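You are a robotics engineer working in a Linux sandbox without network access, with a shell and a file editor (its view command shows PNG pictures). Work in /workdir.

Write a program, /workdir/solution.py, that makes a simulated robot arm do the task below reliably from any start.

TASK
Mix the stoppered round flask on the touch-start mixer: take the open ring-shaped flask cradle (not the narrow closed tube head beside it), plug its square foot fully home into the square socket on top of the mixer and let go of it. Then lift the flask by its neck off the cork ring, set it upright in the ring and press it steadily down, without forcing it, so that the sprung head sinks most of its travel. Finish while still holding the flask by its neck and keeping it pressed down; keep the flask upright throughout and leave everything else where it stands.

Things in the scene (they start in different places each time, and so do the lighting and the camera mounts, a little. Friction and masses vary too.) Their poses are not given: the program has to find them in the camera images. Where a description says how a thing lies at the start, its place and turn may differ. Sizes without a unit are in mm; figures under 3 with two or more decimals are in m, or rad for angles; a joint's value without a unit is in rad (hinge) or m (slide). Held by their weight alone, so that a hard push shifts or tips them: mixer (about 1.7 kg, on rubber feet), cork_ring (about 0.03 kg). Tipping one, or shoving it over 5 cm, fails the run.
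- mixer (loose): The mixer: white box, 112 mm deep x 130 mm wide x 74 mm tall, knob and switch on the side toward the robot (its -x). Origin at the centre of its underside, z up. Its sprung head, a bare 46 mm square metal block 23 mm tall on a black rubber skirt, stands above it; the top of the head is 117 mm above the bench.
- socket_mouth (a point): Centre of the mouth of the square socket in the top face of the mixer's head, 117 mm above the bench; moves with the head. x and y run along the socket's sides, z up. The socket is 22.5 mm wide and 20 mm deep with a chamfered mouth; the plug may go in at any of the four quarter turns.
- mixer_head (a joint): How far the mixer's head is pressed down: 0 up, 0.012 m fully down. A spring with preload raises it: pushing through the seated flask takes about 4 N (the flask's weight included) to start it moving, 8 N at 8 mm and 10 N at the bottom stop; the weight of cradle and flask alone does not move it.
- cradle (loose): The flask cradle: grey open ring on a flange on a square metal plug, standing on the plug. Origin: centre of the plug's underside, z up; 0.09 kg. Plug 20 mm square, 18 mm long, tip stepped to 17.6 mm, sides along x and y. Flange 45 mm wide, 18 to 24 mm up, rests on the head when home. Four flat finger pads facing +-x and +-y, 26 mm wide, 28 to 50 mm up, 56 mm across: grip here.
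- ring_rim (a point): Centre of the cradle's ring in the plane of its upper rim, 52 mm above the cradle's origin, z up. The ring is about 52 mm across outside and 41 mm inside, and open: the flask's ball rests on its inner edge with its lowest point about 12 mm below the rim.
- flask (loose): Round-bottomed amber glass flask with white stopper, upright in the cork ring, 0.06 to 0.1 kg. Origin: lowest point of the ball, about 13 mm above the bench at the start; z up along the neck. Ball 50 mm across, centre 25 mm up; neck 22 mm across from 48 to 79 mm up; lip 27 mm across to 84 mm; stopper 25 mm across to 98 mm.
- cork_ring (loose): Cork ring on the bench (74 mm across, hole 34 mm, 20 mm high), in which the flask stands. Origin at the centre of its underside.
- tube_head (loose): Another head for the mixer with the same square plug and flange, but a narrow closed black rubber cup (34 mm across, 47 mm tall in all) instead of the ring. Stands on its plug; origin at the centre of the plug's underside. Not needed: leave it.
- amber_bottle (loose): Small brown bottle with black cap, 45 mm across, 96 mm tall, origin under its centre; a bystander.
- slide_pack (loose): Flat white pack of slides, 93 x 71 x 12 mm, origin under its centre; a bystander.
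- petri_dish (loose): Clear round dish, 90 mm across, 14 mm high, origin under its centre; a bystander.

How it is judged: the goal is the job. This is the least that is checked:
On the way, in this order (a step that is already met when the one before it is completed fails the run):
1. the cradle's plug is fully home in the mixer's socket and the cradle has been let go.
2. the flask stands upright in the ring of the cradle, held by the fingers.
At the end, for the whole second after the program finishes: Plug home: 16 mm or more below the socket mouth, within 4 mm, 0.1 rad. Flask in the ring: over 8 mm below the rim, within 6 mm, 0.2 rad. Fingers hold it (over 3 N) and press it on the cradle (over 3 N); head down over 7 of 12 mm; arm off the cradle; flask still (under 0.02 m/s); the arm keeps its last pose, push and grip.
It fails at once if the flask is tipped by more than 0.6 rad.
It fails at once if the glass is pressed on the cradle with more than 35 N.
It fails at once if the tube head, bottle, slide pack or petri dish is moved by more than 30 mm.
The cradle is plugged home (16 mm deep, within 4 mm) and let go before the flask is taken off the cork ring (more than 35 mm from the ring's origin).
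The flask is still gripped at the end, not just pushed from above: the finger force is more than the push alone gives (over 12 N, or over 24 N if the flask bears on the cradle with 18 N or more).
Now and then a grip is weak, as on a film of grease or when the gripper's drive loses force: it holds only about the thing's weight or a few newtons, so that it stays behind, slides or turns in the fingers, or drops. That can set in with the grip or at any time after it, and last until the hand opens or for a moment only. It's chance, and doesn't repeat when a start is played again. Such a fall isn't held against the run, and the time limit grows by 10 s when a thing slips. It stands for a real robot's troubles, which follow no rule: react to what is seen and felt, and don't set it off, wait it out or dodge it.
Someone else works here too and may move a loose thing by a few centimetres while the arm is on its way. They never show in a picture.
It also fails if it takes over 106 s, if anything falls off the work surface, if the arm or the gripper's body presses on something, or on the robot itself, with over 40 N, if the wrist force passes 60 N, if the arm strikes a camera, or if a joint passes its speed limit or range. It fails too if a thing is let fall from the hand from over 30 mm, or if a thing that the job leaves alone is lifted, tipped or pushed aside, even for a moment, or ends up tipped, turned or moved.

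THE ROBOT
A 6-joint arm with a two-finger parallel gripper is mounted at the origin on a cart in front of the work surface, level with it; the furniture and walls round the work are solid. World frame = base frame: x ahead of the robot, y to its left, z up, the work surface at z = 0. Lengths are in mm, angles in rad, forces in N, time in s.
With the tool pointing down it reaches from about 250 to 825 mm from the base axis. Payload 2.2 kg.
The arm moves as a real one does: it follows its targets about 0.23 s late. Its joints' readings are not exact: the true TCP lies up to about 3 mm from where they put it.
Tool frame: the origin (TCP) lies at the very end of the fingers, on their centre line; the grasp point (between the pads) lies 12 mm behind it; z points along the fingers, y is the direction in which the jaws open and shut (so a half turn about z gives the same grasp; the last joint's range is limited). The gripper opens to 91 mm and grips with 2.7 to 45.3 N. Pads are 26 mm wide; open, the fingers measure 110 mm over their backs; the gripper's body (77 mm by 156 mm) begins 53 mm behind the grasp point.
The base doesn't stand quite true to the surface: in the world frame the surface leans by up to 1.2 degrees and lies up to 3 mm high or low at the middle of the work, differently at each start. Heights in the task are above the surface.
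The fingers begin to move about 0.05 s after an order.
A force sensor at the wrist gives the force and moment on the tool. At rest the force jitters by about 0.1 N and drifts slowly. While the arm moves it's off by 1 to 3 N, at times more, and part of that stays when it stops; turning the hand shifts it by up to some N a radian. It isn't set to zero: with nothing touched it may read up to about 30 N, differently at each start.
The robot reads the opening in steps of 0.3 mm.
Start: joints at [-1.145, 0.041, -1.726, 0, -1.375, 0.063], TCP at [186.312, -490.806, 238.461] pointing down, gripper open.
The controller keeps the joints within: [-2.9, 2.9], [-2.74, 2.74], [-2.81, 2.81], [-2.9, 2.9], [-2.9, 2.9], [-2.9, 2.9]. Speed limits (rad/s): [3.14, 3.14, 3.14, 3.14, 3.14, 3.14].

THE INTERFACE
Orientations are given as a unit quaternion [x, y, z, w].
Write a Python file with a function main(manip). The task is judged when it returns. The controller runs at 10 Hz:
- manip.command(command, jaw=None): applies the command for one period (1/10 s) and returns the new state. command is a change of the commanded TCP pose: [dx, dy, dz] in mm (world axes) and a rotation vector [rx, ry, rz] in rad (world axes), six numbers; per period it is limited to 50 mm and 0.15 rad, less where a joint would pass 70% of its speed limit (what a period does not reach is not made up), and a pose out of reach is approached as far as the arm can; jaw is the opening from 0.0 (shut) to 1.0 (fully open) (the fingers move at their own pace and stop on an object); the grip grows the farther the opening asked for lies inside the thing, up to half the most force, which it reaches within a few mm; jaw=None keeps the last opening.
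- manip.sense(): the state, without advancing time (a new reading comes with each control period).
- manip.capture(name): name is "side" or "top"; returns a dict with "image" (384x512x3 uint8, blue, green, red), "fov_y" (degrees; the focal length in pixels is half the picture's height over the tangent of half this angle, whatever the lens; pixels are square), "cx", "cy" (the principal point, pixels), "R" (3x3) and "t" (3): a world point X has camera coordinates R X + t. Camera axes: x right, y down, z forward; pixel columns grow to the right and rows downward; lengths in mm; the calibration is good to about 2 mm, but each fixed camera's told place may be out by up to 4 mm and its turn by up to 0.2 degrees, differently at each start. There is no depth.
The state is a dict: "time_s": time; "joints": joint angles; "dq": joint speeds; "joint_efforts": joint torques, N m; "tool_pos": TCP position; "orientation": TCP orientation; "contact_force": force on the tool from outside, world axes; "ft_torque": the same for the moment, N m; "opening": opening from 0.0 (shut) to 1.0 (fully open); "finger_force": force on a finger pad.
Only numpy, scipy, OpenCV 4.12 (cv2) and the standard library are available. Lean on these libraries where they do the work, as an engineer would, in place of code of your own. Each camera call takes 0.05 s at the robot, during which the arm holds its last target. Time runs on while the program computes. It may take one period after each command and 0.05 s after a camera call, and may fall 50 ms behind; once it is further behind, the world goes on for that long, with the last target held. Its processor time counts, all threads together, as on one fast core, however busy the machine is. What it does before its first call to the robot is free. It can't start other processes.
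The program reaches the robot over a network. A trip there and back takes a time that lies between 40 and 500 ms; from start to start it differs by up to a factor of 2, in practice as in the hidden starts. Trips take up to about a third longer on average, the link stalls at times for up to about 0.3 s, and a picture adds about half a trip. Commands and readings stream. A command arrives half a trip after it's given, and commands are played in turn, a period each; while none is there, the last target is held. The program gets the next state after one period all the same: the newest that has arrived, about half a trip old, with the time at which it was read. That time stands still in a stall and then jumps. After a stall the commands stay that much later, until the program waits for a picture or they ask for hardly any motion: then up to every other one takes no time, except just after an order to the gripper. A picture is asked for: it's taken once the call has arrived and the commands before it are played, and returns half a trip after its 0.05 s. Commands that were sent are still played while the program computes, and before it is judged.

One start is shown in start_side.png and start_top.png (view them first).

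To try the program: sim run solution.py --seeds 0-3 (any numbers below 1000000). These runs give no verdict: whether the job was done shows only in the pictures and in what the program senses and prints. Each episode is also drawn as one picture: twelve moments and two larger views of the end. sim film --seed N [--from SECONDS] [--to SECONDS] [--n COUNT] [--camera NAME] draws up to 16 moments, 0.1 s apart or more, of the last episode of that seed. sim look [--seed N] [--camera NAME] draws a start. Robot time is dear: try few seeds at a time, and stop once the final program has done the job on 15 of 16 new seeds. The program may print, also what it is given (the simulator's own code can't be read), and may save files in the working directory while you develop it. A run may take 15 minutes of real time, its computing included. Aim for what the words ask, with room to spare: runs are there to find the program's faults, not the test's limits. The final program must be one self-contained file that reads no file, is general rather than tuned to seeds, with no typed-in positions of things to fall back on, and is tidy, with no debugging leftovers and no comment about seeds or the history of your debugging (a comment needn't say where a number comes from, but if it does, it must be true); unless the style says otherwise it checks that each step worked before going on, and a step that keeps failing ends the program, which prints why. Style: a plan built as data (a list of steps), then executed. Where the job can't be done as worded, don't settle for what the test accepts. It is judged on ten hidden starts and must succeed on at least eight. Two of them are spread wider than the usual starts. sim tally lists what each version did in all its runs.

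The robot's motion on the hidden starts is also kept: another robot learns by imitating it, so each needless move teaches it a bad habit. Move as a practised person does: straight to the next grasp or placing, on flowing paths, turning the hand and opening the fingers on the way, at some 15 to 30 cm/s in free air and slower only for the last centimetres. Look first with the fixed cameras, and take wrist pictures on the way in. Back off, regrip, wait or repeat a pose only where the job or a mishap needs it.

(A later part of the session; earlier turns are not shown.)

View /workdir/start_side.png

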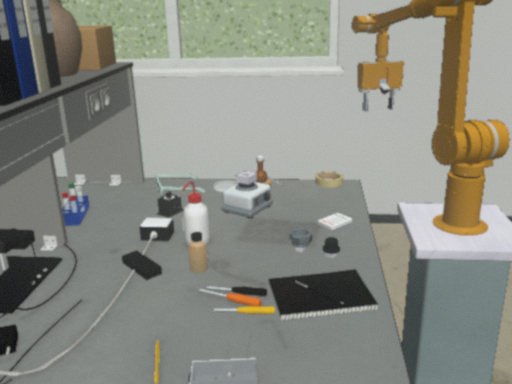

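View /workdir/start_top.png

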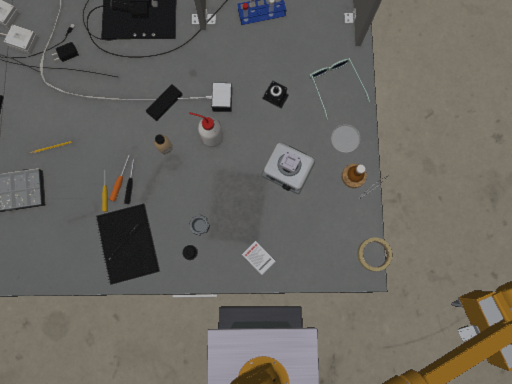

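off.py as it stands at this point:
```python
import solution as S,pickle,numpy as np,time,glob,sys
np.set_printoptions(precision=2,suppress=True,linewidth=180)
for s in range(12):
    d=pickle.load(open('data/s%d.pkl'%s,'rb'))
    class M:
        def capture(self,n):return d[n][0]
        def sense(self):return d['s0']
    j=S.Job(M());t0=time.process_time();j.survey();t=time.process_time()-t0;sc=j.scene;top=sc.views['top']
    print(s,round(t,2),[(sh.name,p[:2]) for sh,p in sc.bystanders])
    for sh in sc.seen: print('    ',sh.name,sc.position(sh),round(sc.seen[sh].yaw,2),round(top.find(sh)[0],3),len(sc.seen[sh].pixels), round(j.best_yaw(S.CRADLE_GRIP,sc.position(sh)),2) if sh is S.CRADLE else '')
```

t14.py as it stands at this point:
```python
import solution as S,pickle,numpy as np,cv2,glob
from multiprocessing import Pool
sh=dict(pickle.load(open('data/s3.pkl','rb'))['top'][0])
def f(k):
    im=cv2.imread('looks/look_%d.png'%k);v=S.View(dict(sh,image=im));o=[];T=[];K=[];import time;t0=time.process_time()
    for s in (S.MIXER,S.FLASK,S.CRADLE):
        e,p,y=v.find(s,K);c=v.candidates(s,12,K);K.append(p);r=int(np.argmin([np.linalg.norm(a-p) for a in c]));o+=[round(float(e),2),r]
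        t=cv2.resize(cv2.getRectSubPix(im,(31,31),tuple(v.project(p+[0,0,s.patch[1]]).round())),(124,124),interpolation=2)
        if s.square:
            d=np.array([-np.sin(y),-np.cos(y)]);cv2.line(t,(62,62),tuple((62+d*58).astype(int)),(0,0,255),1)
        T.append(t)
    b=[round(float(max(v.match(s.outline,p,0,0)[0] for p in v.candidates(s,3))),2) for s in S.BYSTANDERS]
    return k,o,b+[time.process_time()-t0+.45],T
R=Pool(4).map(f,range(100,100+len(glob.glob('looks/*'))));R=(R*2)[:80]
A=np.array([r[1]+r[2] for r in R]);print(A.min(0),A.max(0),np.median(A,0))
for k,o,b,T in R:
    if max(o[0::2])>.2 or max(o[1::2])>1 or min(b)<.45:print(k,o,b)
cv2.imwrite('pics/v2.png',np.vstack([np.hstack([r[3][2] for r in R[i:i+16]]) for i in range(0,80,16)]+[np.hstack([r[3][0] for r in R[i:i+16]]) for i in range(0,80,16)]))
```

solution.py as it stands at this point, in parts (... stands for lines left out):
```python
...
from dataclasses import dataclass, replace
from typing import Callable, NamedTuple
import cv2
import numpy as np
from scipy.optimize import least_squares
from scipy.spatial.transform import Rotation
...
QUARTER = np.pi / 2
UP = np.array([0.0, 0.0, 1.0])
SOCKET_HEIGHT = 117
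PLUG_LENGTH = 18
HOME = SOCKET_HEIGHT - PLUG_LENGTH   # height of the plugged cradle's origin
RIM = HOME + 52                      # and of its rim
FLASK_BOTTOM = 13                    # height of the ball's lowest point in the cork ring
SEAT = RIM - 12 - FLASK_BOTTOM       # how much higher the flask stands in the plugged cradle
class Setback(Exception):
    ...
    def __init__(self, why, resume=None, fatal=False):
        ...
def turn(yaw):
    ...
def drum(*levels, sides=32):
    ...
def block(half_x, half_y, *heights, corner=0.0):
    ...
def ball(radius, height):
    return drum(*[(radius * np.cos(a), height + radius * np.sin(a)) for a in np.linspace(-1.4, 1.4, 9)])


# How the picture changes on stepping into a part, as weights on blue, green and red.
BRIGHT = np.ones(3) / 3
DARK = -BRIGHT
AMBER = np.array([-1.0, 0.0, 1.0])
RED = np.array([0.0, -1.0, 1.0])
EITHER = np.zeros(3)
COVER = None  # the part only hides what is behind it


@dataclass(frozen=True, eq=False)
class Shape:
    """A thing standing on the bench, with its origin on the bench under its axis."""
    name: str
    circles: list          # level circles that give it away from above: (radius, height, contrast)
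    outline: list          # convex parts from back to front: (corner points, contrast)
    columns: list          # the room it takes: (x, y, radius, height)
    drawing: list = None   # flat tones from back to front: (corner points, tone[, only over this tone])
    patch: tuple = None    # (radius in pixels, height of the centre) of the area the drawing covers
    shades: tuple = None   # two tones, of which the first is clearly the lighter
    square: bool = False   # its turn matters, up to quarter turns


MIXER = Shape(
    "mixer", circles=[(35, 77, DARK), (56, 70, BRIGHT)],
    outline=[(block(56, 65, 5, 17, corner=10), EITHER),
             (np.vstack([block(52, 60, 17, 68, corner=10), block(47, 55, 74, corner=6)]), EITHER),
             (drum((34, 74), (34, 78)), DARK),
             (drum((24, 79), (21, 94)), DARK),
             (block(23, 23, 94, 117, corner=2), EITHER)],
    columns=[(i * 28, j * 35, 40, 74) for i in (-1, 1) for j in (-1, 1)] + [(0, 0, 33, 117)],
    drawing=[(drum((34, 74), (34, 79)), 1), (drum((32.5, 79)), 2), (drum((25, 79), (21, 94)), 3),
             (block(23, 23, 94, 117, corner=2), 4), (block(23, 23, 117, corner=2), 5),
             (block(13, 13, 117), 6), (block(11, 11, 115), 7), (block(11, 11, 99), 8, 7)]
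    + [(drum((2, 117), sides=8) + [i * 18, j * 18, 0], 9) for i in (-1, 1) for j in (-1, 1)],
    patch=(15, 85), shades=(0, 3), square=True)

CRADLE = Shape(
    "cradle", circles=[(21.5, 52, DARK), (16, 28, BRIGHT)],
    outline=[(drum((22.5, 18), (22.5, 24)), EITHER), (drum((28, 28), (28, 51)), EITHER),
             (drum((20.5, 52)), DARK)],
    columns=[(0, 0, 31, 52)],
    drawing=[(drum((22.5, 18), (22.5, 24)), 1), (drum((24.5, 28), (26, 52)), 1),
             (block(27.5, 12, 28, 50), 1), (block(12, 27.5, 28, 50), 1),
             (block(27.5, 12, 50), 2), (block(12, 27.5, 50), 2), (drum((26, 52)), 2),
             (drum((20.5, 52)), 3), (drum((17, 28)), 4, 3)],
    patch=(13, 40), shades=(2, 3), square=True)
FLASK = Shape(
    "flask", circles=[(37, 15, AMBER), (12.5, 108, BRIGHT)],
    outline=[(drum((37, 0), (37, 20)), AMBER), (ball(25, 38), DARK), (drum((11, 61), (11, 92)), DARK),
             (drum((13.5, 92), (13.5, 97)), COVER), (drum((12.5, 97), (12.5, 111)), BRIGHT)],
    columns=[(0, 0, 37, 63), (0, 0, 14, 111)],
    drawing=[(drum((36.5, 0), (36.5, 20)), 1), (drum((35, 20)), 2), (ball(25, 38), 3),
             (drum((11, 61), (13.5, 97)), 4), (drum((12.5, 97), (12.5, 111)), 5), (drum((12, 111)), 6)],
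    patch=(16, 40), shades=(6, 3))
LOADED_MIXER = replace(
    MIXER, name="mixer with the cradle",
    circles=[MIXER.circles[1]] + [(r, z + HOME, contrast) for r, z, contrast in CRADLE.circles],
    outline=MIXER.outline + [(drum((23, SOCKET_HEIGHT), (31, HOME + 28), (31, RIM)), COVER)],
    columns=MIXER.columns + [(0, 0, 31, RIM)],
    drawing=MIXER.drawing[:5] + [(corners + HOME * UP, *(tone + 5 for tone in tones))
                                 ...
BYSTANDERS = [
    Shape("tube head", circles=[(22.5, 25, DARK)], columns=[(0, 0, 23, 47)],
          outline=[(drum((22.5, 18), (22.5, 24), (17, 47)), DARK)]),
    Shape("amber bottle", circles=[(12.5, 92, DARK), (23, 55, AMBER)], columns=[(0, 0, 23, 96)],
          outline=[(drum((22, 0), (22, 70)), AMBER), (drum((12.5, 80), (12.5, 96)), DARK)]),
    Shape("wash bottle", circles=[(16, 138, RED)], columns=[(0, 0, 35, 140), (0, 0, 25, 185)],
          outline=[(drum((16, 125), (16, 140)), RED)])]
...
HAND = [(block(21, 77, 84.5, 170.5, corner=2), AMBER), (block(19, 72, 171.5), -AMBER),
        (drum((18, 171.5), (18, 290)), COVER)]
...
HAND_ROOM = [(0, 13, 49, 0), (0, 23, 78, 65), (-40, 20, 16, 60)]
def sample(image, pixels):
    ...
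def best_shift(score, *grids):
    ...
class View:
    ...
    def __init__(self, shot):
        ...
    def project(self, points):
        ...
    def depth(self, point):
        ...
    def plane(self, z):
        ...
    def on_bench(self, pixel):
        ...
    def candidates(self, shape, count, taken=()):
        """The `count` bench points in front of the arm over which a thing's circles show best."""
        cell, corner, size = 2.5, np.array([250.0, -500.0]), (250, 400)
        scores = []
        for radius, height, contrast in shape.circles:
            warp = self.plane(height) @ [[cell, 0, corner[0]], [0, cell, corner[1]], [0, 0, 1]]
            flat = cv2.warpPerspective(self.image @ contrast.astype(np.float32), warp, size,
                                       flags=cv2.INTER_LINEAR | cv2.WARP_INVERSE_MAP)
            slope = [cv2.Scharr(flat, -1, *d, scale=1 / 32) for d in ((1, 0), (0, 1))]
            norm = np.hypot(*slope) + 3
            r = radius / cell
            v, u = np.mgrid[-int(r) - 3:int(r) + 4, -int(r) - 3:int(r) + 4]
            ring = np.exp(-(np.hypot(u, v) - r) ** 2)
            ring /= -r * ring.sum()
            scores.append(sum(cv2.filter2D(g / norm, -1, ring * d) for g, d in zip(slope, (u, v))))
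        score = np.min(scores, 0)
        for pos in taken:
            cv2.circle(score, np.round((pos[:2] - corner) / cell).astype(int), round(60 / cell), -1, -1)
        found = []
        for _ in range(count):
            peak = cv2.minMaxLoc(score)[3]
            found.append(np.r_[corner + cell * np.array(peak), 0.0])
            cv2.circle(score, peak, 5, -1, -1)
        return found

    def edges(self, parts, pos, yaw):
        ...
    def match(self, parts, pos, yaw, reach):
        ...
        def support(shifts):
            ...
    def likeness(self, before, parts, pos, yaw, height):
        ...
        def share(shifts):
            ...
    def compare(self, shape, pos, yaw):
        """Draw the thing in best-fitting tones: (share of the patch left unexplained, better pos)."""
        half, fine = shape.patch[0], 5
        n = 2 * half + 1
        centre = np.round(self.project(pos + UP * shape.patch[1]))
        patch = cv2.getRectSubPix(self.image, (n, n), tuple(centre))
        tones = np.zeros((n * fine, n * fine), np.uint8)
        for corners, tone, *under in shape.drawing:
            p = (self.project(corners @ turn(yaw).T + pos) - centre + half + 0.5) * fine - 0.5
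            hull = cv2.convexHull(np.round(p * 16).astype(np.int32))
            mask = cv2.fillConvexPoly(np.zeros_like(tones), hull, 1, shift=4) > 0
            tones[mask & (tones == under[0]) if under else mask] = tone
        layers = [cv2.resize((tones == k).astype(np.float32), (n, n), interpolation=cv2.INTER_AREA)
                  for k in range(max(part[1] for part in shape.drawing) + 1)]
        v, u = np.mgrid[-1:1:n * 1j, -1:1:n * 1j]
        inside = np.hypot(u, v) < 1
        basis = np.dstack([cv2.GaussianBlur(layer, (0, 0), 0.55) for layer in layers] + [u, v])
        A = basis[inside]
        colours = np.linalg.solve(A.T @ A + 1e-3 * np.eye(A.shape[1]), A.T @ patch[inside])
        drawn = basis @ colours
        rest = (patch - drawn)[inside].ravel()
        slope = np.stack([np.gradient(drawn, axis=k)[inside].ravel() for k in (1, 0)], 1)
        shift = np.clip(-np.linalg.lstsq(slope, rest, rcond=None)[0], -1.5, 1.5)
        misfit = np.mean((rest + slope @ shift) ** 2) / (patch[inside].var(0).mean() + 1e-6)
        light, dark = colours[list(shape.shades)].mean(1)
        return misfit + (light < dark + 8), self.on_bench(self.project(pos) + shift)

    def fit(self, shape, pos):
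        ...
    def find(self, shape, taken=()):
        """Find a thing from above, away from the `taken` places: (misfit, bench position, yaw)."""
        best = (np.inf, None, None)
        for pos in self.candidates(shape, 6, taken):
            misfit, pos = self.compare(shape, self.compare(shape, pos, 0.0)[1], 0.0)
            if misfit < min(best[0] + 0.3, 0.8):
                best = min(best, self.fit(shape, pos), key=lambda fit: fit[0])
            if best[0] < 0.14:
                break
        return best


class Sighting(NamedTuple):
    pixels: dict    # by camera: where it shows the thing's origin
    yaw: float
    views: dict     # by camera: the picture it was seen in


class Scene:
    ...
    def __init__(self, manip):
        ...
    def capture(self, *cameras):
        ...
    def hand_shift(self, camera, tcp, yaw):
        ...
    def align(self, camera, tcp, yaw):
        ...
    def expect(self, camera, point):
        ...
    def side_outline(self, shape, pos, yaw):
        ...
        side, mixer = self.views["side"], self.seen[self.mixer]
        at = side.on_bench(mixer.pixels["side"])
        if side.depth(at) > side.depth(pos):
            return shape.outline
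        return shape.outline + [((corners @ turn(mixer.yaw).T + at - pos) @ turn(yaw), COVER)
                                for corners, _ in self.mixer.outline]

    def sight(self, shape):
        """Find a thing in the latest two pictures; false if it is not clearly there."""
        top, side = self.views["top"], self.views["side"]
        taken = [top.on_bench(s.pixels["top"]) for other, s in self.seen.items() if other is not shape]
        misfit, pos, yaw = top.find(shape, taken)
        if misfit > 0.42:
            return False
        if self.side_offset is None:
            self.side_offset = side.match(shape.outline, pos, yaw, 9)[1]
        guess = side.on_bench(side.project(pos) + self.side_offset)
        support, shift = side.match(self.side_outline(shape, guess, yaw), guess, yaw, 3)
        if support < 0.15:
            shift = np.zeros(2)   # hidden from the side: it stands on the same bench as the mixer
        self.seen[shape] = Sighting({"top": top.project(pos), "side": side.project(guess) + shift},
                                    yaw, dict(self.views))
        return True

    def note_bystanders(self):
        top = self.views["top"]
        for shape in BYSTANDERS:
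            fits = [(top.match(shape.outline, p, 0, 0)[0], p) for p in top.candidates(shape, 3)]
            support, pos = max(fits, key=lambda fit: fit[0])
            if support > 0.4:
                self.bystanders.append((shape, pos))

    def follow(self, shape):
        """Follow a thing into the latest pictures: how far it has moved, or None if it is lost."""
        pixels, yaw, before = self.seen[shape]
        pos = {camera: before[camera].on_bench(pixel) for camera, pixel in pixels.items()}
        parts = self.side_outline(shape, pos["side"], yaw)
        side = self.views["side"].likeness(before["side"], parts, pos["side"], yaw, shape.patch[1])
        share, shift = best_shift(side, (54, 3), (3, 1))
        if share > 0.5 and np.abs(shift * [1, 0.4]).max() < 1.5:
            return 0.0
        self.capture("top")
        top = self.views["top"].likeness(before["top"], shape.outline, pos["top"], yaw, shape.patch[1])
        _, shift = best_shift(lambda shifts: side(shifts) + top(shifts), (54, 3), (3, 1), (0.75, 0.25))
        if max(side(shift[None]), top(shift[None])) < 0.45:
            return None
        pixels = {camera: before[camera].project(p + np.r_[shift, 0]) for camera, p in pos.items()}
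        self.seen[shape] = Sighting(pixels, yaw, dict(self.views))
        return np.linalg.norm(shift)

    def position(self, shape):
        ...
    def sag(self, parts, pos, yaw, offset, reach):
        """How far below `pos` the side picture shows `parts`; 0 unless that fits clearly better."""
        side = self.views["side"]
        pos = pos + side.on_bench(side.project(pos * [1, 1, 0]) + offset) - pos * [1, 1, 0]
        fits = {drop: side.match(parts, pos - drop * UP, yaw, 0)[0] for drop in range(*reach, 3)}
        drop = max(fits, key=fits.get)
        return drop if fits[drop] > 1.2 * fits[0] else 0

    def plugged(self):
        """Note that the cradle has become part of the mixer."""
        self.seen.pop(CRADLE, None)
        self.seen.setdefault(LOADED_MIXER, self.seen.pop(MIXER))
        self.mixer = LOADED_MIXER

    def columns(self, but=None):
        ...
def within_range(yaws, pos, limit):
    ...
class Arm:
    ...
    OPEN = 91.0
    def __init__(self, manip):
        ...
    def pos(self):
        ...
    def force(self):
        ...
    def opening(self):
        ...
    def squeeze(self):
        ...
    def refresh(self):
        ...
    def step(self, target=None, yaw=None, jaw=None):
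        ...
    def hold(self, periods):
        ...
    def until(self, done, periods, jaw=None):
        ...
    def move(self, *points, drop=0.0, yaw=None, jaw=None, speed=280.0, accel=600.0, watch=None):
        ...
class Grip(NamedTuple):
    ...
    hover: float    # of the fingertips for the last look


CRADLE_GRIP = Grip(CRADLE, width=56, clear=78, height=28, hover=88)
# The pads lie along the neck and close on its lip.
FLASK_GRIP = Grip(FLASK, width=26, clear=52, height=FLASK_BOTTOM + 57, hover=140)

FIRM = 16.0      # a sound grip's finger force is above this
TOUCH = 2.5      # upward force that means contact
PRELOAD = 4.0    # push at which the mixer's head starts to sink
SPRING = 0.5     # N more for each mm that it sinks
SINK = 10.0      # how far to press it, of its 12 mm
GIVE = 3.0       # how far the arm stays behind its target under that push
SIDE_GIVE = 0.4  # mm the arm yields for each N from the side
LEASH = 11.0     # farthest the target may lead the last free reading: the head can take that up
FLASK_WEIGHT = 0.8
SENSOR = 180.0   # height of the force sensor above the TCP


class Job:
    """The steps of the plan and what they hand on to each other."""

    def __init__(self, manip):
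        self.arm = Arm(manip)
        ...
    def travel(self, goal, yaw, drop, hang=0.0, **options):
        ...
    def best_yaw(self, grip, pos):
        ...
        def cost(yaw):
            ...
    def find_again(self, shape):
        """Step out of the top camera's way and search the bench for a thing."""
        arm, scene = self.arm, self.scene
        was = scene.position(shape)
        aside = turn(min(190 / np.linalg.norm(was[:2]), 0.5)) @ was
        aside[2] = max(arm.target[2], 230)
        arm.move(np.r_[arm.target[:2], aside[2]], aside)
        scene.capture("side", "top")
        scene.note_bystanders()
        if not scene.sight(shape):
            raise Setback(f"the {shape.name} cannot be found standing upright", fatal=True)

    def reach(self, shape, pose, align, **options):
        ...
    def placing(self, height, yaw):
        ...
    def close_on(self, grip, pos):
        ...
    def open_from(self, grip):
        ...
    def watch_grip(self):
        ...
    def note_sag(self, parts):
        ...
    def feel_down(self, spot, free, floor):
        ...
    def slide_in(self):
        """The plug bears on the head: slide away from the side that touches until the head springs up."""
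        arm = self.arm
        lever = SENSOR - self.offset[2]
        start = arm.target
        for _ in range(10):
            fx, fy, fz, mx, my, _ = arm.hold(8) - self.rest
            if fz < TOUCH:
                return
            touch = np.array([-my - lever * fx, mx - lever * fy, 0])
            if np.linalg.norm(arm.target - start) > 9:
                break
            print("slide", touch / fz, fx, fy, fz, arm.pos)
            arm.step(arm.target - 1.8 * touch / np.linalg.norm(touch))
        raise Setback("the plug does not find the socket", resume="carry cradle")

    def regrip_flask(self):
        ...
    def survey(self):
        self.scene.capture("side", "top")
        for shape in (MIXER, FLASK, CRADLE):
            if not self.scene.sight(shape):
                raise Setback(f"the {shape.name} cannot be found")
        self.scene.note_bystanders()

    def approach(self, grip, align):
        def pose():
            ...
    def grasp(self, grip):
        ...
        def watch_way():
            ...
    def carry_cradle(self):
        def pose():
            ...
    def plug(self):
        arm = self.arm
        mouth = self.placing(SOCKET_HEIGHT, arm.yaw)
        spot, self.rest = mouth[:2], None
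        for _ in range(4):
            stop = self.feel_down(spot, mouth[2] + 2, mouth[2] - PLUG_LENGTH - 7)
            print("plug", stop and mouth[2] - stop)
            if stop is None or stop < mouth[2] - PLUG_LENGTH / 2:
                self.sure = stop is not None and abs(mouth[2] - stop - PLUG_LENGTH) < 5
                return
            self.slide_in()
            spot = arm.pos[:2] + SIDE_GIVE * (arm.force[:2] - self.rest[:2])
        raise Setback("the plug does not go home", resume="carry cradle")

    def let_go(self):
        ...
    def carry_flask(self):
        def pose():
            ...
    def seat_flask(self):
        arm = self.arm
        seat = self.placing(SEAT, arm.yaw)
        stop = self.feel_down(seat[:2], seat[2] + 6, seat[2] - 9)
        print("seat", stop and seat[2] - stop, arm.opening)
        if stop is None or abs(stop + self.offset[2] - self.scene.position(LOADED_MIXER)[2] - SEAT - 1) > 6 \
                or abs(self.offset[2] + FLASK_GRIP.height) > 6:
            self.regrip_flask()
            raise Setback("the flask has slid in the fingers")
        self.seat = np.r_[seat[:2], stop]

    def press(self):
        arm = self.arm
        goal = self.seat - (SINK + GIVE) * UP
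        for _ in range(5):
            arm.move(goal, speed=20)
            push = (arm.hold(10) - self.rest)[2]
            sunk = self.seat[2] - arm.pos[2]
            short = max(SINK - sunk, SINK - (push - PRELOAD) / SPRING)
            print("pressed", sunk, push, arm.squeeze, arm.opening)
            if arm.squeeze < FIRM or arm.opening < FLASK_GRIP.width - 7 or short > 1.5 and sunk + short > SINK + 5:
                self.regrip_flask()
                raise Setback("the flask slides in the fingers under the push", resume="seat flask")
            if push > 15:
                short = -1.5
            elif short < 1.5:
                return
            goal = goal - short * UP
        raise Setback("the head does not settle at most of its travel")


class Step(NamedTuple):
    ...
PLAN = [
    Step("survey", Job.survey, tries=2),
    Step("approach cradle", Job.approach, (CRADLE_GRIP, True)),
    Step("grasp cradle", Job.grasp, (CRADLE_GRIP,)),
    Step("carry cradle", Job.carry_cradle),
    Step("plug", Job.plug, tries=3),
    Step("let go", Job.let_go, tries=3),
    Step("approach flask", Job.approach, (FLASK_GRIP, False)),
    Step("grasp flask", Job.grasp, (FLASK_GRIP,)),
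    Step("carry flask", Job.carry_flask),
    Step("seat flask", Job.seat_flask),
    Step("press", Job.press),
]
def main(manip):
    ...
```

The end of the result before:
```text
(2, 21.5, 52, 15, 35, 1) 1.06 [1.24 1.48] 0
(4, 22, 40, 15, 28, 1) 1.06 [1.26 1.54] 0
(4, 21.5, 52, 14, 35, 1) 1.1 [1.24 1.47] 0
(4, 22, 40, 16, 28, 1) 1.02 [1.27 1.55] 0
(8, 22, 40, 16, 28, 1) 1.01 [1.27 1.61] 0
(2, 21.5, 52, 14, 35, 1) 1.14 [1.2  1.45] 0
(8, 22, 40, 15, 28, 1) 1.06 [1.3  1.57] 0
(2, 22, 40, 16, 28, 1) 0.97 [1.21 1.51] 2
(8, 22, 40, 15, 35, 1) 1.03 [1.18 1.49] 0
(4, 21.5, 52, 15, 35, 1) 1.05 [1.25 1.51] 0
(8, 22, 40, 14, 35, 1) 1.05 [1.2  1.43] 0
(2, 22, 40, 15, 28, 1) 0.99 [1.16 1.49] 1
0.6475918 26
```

```bash
cd /workdir && python3 - <<'E'
s=open('solution.py').read()
s=s.replace("score = np.min(scores, 0)","score = np.prod(np.maximum(scores, 0), 0)")
s=s.replace("circles=[(21.5, 52, DARK), (16, 28, BRIGHT)]","circles=[(21.5, 52, DARK), (14, 35, BRIGHT)]")
a=s.index("        best = (np.inf, None, None)");b=s.index("class Sighting")
s=s[:a]+'''        best, least = (np.inf, None, None), np.inf
        for rank, pos in enumerate(self.candidates(shape, 4, taken)):
            doubt = 0.12 * rank
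            if least < doubt + 0.05:
                break
            fit = self.fit(shape, self.compare(shape, pos, 0.0)[1])
            if fit[0] + doubt < least:
                best, least = fit, fit[0] + doubt
        return best


'''+s[b:]
s=s.replace("misfit > 0.42","misfit > 0.48")
open('solution.py','w').write(s)
E
OMP_NUM_THREADS=1 python3 t14.py
```

View /workdir/pics/v2.png

```text
[0.02       0.         0.03       0.         0.08       0.
 0.69       0.46       0.72       0.83460402] [0.16       0.         0.11       0.         0.41       0.
 0.78       0.6        0.79       1.10775108] [0.04       0.         0.05       0.         0.13       0.
 0.74       0.56       0.76       0.89011152]
105 [0.16, 0, 0.06, 0, 0.22, 0] [0.77, 0.57, 0.79, 0.976668206]
111 [0.06, 0, 0.06, 0, 0.41, 0] [0.75, 0.59, 0.77, 1.080567291]
117 [0.05, 0, 0.07, 0, 0.25, 0] [0.75, 0.57, 0.79, 1.107751081]
132 [0.09, 0, 0.11, 0, 0.31, 0] [0.73, 0.54, 0.74, 0.9793303909999997]
151 [0.11, 0, 0.09, 0, 0.29, 0] [0.73, 0.57, 0.76, 0.9780650580000001]
154 [0.05, 0, 0.06, 0, 0.29, 0] [0.73, 0.59, 0.78, 0.9097399160000001]
168 [0.07, 0, 0.07, 0, 0.29, 0] [0.78, 0.58, 0.79, 0.9470797139999998]
170 [0.04, 0, 0.05, 0, 0.27, 0] [0.76, 0.55, 0.77, 0.9392305099999996]
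177 [0.04, 0, 0.06, 0, 0.26, 0] [0.71, 0.53, 0.75, 0.9192176319999994]
```

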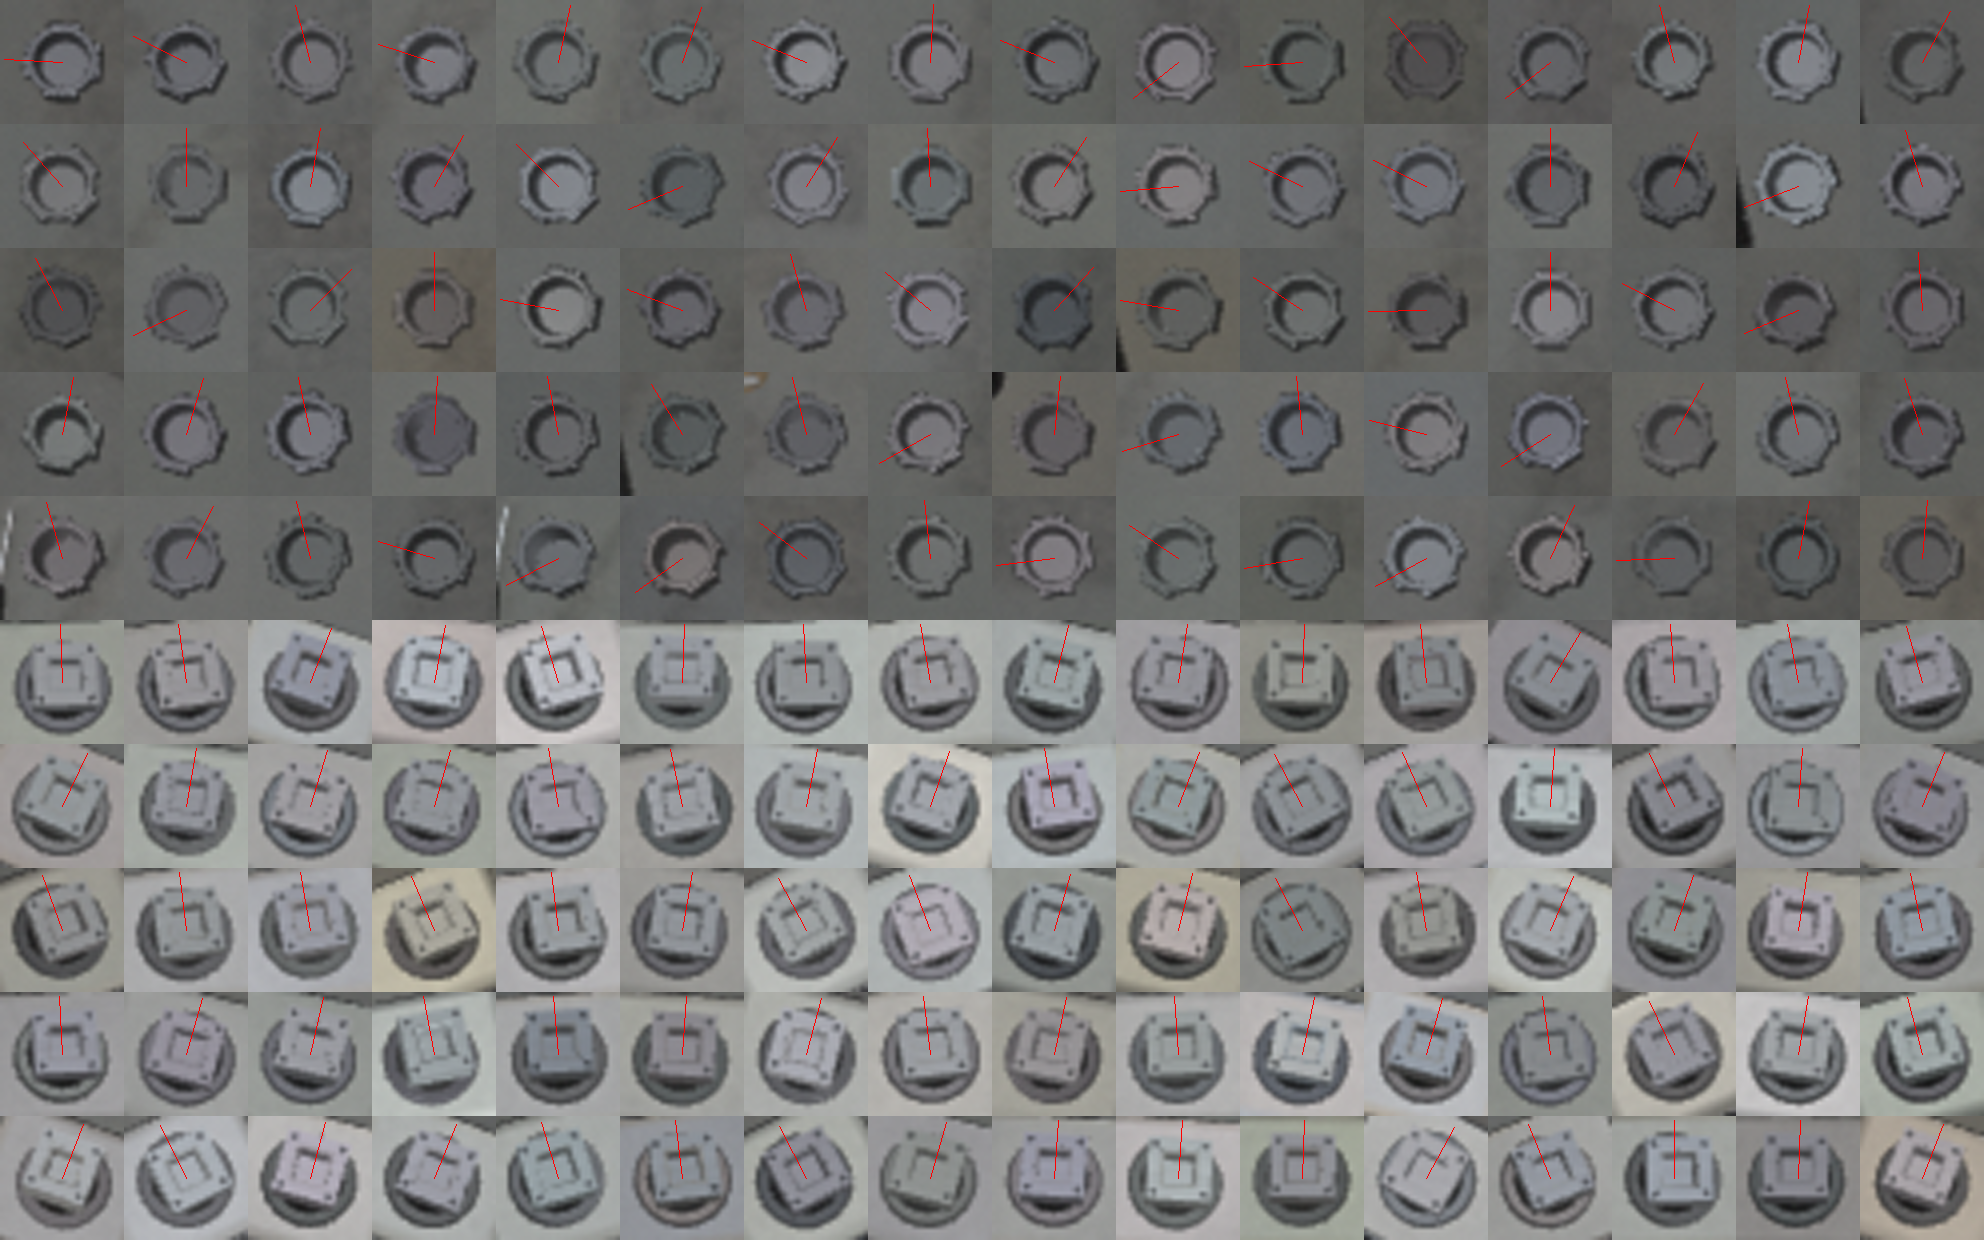

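```bash
cd /workdir && sim look --seed 5000 --camera top; ls looks | head -3; ls -t pics | head -3
```

```bash
cd /workdir && python3 - <<'E'
s=open('solution.py').read()
def r(a,b):
    global s
    assert s.count(a)==1,a
    s=s.replace(a,b)
r('''            print("slide", touch / fz, fx, fy, fz, arm.pos)\n''','')
r('''            print("plug", stop and mouth[2] - stop)\n''','')
r('''        print("seat", stop and seat[2] - stop, arm.opening)\n''','')
r('''            print("pressed", sunk, push, arm.squeeze, arm.opening)\n''','')
r('''        if stop is None or abs(stop + self.offset[2] - self.scene.position(LOADED_MIXER)[2] - SEAT - 1) > 6 \\
                or abs(self.offset[2] + FLASK_GRIP.height) > 6:
            self.regrip_flask()
''','''        slid = abs(self.offset[2] + FLASK_GRIP.height)
        if stop is None or abs(stop - seat[2] - 1) > 6 or slid > 6:
            self.regrip_flask()
''')
r('''        pos = pos + side.on_bench(side.project(pos * [1, 1, 0]) + offset) - pos * [1, 1, 0]
''','''        foot = pos * [1, 1, 0]
        pos = side.on_bench(side.project(foot) + offset) + pos[2] * UP
''')
r('''        self.seen.pop(CRADLE, None)
        self.seen.setdefault(LOADED_MIXER, self.seen.pop(MIXER))
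''','''        del self.seen[CRADLE]
        self.seen[LOADED_MIXER] = self.seen.pop(MIXER)
''')
r('''FIRM = 16.0      # a sound grip's finger force is above this
TOUCH = 2.5      # upward force that means contact
PRELOAD = 4.0    # push at which the mixer's head starts to sink
SPRING = 0.5     # N more for each mm that it sinks
SINK = 10.0      # how far to press it, of its 12 mm
GIVE = 3.0       # how far the arm stays behind its target under that push
SIDE_GIVE = 0.4  # mm the arm yields for each N from the side
LEASH = 11.0     # farthest the target may lead the last free reading: the head can take that up
FLASK_WEIGHT = 0.8
SENSOR = 180.0   # height of the force sensor above the TCP
''','''FIRM = 16.0          # a sound grip's finger force is above this
TOUCH = 2.5          # upward force that means contact
PRELOAD = 4.0        # push at which the mixer's head starts to sink
SPRING = 0.5         # N more for each mm that it sinks
SINK = 10.0          # how far to press it, of its 12 mm
GIVE = 3.0           # how far the arm stays behind its target under that push
SIDE_GIVE = 0.4      # mm the arm yields for each N from the side
LEASH = 11.0         # farthest the target may lead the last free reading: the head can take that up
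FLASK_WEIGHT = 0.8   # of a flask of middling mass
SENSOR = 180.0       # height of the force sensor above the TCP
''')
r('''            if arm.squeeze < FIRM or arm.opening < FLASK_GRIP.width - 7 or short > 1.5 and sunk + short > SINK + 5:
''','''            loose = arm.squeeze < FIRM or arm.opening < FLASK_GRIP.width - 7
            if loose or (short > 1.5 and sunk + short > SINK + 5):
''')
open('solution.py','w').write(s)
E
awk 'length>118' solution.py
```

```text
picture: /workdir/pics/look_83.png
look_100.png
look_101.png
look_102.png
look_83.png
v2.png
part_0_10.png
```

```text
            change = sample(self.image, cv2.perspectiveTransform(level + shifts[:, None], self.plane(height))) - colours
```

```bash
cd /workdir && python3 - <<'E'
s=open('solution.py').read()
a='''            change = sample(self.image, cv2.perspectiveTransform(level + shifts[:, None], self.plane(height))) - colours
'''
s=s.replace(a,'''            pixels = cv2.perspectiveTransform(level + shifts[:, None], self.plane(height))
            change = sample(self.image, pixels) - colours
''')
open('solution.py','w').write(s)
E
mv looks looks_a; mkdir looks; for i in $(seq 100 179); do f=$(sim look --seed $((i+6000)) --camera top | awk '{print $2}'); mv $f looks/look_$i.png; done; python3 -c "
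import cv2;print(cv2.imread('looks/look_100.png').shape,cv2.imread('looks_a/look_100.png').shape)"; OMP_NUM_THREADS=1 python3 t14.py
```

View /workdir/pics/v2.png

```text
(384, 512, 3) (384, 512, 3)
[0.02       0.         0.03       0.         0.03       0.
 0.68       0.48       0.71       0.86234135] [0.17       0.         0.14       0.         0.53       2.
 0.77       0.62       0.8        1.07322659] [0.04       0.         0.05       0.         0.125      0.
 0.74       0.56       0.76       0.91304806]
108 [0.08, 0, 0.04, 0, 0.23, 0] [0.76, 0.58, 0.78, 0.9625588340000002]
116 [0.07, 0, 0.06, 0, 0.34, 0] [0.73, 0.57, 0.77, 1.003321104]
122 [0.1, 0, 0.05, 0, 0.03, 2] [0.72, 0.55, 0.74, 0.984500918]
128 [0.03, 0, 0.04, 0, 0.23, 0] [0.75, 0.54, 0.78, 0.9549236460000003]
134 [0.03, 0, 0.06, 0, 0.25, 0] [0.74, 0.58, 0.77, 0.9249687549999999]
143 [0.08, 0, 0.06, 0, 0.28, 0] [0.75, 0.59, 0.77, 0.944418049]
149 [0.04, 0, 0.05, 0, 0.23, 0] [0.77, 0.6, 0.78, 1.002282151]
154 [0.06, 0, 0.05, 0, 0.22, 0] [0.77, 0.6, 0.77, 0.9895669989999998]
157 [0.07, 0, 0.05, 0, 0.29, 0] [0.75, 0.58, 0.76, 0.9730358370000001]
170 [0.17, 0, 0.14, 0, 0.53, 0] [0.71, 0.53, 0.74, 1.0265885559999999]
```

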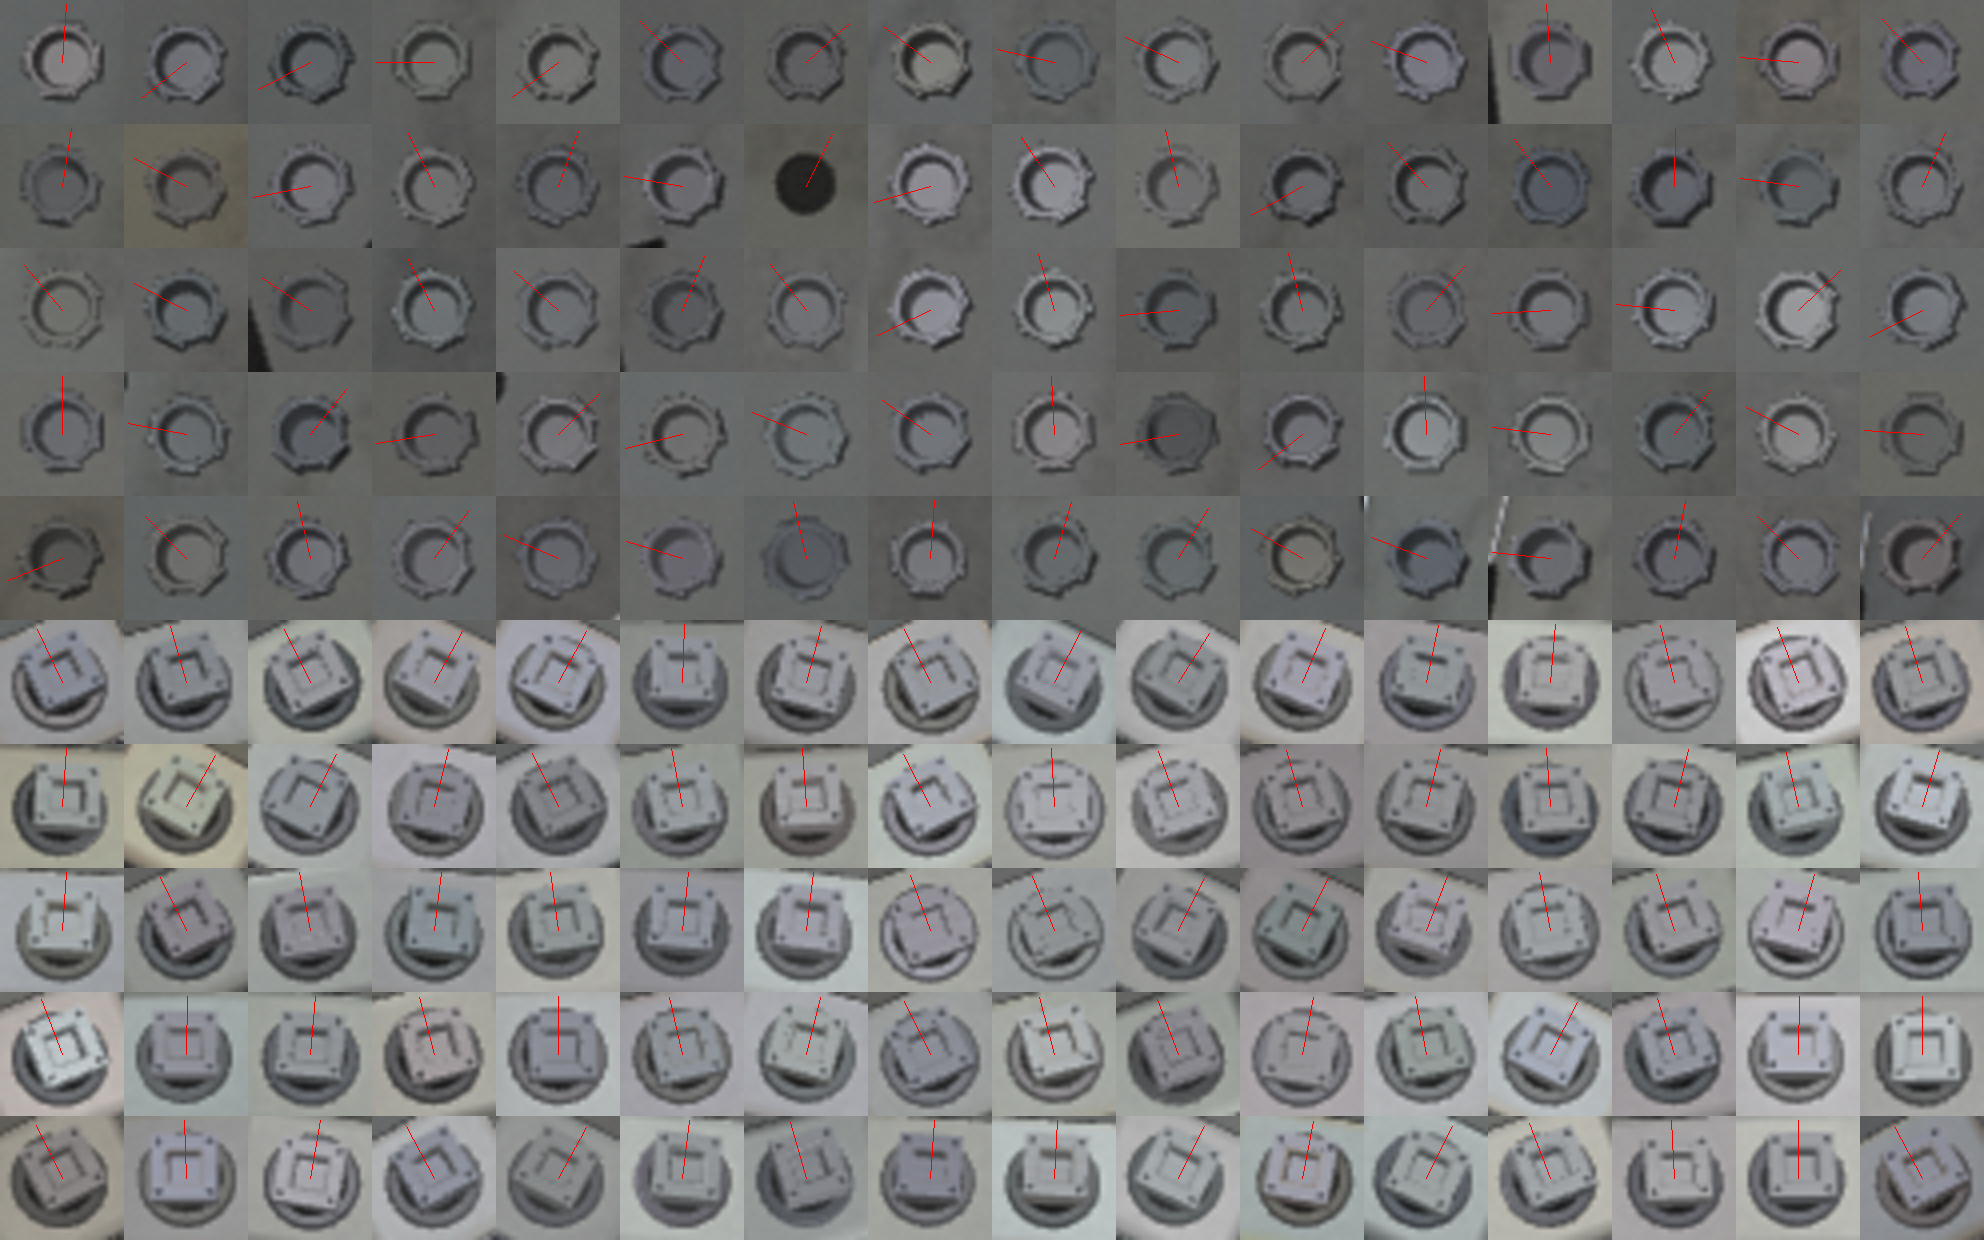

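```bash
cd /workdir && python3 - <<'E'
s=open('solution.py').read()
def r(a,b):
    global s
    assert s.count(a)==1,a
    s=s.replace(a,b)
r('''        found = []
        for _ in range(count):
            peak = cv2.minMaxLoc(score)[3]
''','''        found, enough = [], 0.6 * score.max()
        while len(found) < count and score.max() >= enough:
            peak = cv2.minMaxLoc(score)[3]
''')
r('''"""The `count` bench points''','''"""Up to `count` bench points''')
r("misfit > 0.48","misfit > 0.7")
r("light < dark + 8","light < dark + 4")
open('solution.py','w').write(s)
E
cat > t17.py <<'E'
import solution as S,pickle,numpy as np,cv2
sh=dict(pickle.load(open('data/s3.pkl','rb'))['top'][0]);T=[]
for d,k in(('looks',170),('looks',122),('looks',116),('looks',157),('looks_a',111),('looks_a',132)):
    im=cv2.imread('%s/look_%d.png'%(d,k));v=S.View(dict(sh,image=im));K=[]
    for s in (S.MIXER,S.FLASK,S.CRADLE):
        e,p,y=v.find(s,K);K.append(p)
    print(k,e,y,np.round([v.compare(s,p,y+a)[0] for a in np.arange(-5,5)*.157],3))
    c=v.project(p+[0,0,40]).round();t=cv2.getRectSubPix(im,(31,31),tuple(c));t=cv2.resize(cv2.normalize(t,None,0,255,cv2.NORM_MINMAX),(310,310),interpolation=2)
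    for i in range(4):
        q=(v.project(p+S.turn(y+i*S.QUARTER)@[32,0,50])-c+15.5)*10;cv2.circle(t,q.astype(int),4,(0,0,255),-1)
    T.append(t)
cv2.imwrite('pics/v2.png',np.hstack(T))
E
python3 t17.py
```

View /workdir/pics/v2.png

```text
170 0.5323688072143498 0.21707963267948965 [0.699 0.697 0.682 0.652 0.591 0.532 0.584 0.635 0.672 0.682]
122 0.3091620538477652 1.5107963267948965 [0.542 0.555 0.551 0.503 0.405 0.311 0.397 0.503 0.55  0.57 ]
116 0.3376599113639825 -0.15707963267948966 [0.561 0.561 0.548 0.497 0.425 0.339 0.43  0.52  0.569 0.582]
157 0.2897505736788643 1.7478759594743862 [0.506 0.503 0.482 0.439 0.361 0.292 0.358 0.437 0.478 0.497]
111 0.4147025918096405 0.6883185307179587 [0.622 0.612 0.583 0.556 0.492 0.42  0.478 0.535 0.588 0.605]
132 0.3113850219971041 0.47123889803846897 [0.487 0.493 0.474 0.436 0.376 0.315 0.413 0.471 0.485 0.491]
```

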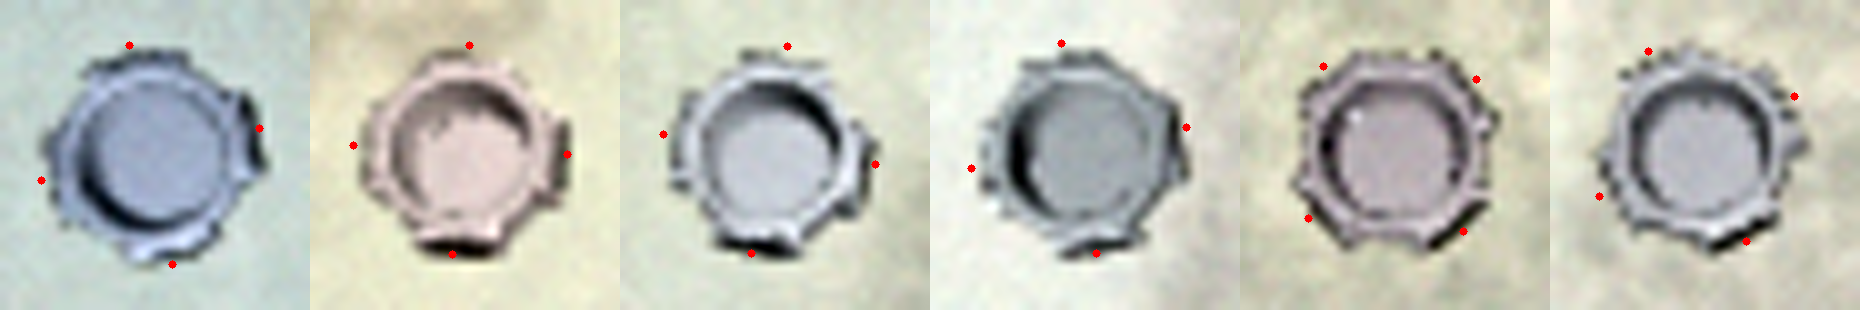

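```bash
cd /workdir && python3 - <<'E'
s=open('solution.py').read()
def r(a,b):
    global s
    assert s.count(a)==1,a
    s=s.replace(a,b)
r("round(60 / cell)","round(45 / cell)")
r('''        misfit, pos, yaw = top.find(shape, taken)
        if misfit > 0.7:''','''        misfit, pos, yaw = top.find(shape, taken + [pos for _, pos in self.bystanders])
        if misfit > 0.65:''')
r('''        scene.note_bystanders()
        if not scene.sight(shape):
            raise Setback(f"the {shape.name} cannot be found standing upright", fatal=True)
''','''        if not scene.sight(shape):
            raise Setback(f"the {shape.name} cannot be found standing upright", fatal=True)
        scene.note_bystanders()
''')
r('''        top = self.views["top"]
        for shape in BYSTANDERS:
            fits = [(top.match(shape.outline, p, 0, 0)[0], p) for p in top.candidates(shape, 3)]
''','''        top = self.views["top"]
        for shape in BYSTANDERS:
            fits = [(top.match(shape.outline, p, 0, 0)[0], p) for p in top.candidates(shape, 3, self.places())]
''')
r('''        taken = [top.on_bench(s.pixels["top"]) for other, s in self.seen.items() if other is not shape]
        misfit, pos, yaw = top.find(shape, taken + [pos for _, pos in self.bystanders])
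''','''        misfit, pos, yaw = top.find(shape, self.places(but=shape) + [pos for _, pos in self.bystanders])
''')
r('''    def sight(self, shape):''','''    def places(self, but=None):
        """Where on the bench the top camera has shown the things of the job."""
        return [self.views["top"].on_bench(s.pixels["top"]) for shape, s in self.seen.items() if shape is not but]

    def sight(self, shape):''')
open('solution.py','w').write(s)
E
OMP_NUM_THREADS=1 python3 t14.py | head -8; sed "s#looks/#looks_a/#g" t14.py > t14a.py; OMP_NUM_THREADS=1 python3 t14a.py | head -4; OMP_NUM_THREADS=1 python3 off.py | tail -14
```

```text
[0.02       0.         0.03       0.         0.07       0.
 0.68       0.48       0.71       0.91238962] [0.17       0.         0.14       0.         0.53       0.
 0.77       0.62       0.8        1.21001947] [0.04      0.        0.05      0.        0.13      0.        0.74
 0.56      0.76      1.0534827]
108 [0.08, 0, 0.04, 0, 0.23, 0] [0.76, 0.58, 0.78, 0.9551836569999999]
116 [0.07, 0, 0.06, 0, 0.34, 0] [0.73, 0.57, 0.77, 1.1087335409999999]
122 [0.1, 0, 0.05, 0, 0.31, 0] [0.72, 0.55, 0.74, 1.0047873260000004]
128 [0.03, 0, 0.04, 0, 0.23, 0] [0.75, 0.54, 0.78, 1.0097631029999998]
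[0.02       0.         0.03       0.         0.08       0.
 0.69       0.46       0.72       0.90087855] [0.16       0.         0.11       0.         0.41       0.
 0.78       0.6        0.79       1.11781751] [0.04       0.         0.05       0.         0.13       0.
 0.74       0.56       0.76       0.96860834]
     flask [ 423.76 -233.      4.02] 0.0 0.047 2 
     cradle [571.62  65.82   0.27] 1.98 0.15 2 -1.16
9 0.45 [('tube head', array([535. , 232.5])), ('amber bottle', array([702.5, 272.5])), ('wash bottle', array([735., 150.]))]
     mixer [555.85  58.01  -6.31] 0.29 0.063 2 
     flask [ 573.94 -169.6    -4.91] 0.0 0.056 2 
     cradle [423.16 217.47  -6.05] 0.87 0.091 2 -0.71
10 0.42 [('tube head', array([422.5, 177.5])), ('amber bottle', array([760. , 237.5])), ('wash bottle', array([732.5, 150. ]))]
     mixer [644.86 -34.97  -4.18] -0.35 0.047 2 
     flask [ 581.99 -155.37   -3.25] 0.0 0.049 2 
     cradle [504.11 185.54  -0.75] 0.12 0.178 2 0.12
11 0.37 [('tube head', array([590. , 267.5])), ('amber bottle', array([675. , 277.5])), ('wash bottle', array([722.5, 150. ]))]
     mixer [ 501.47 -142.37   -3.46] -0.47 0.024 2 
     flask [ 372.39 -224.75   -2.81] 0.0 0.052 2 
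     cradle [547.47 176.52  -4.67] 2.16 0.096 2 -0.98
```

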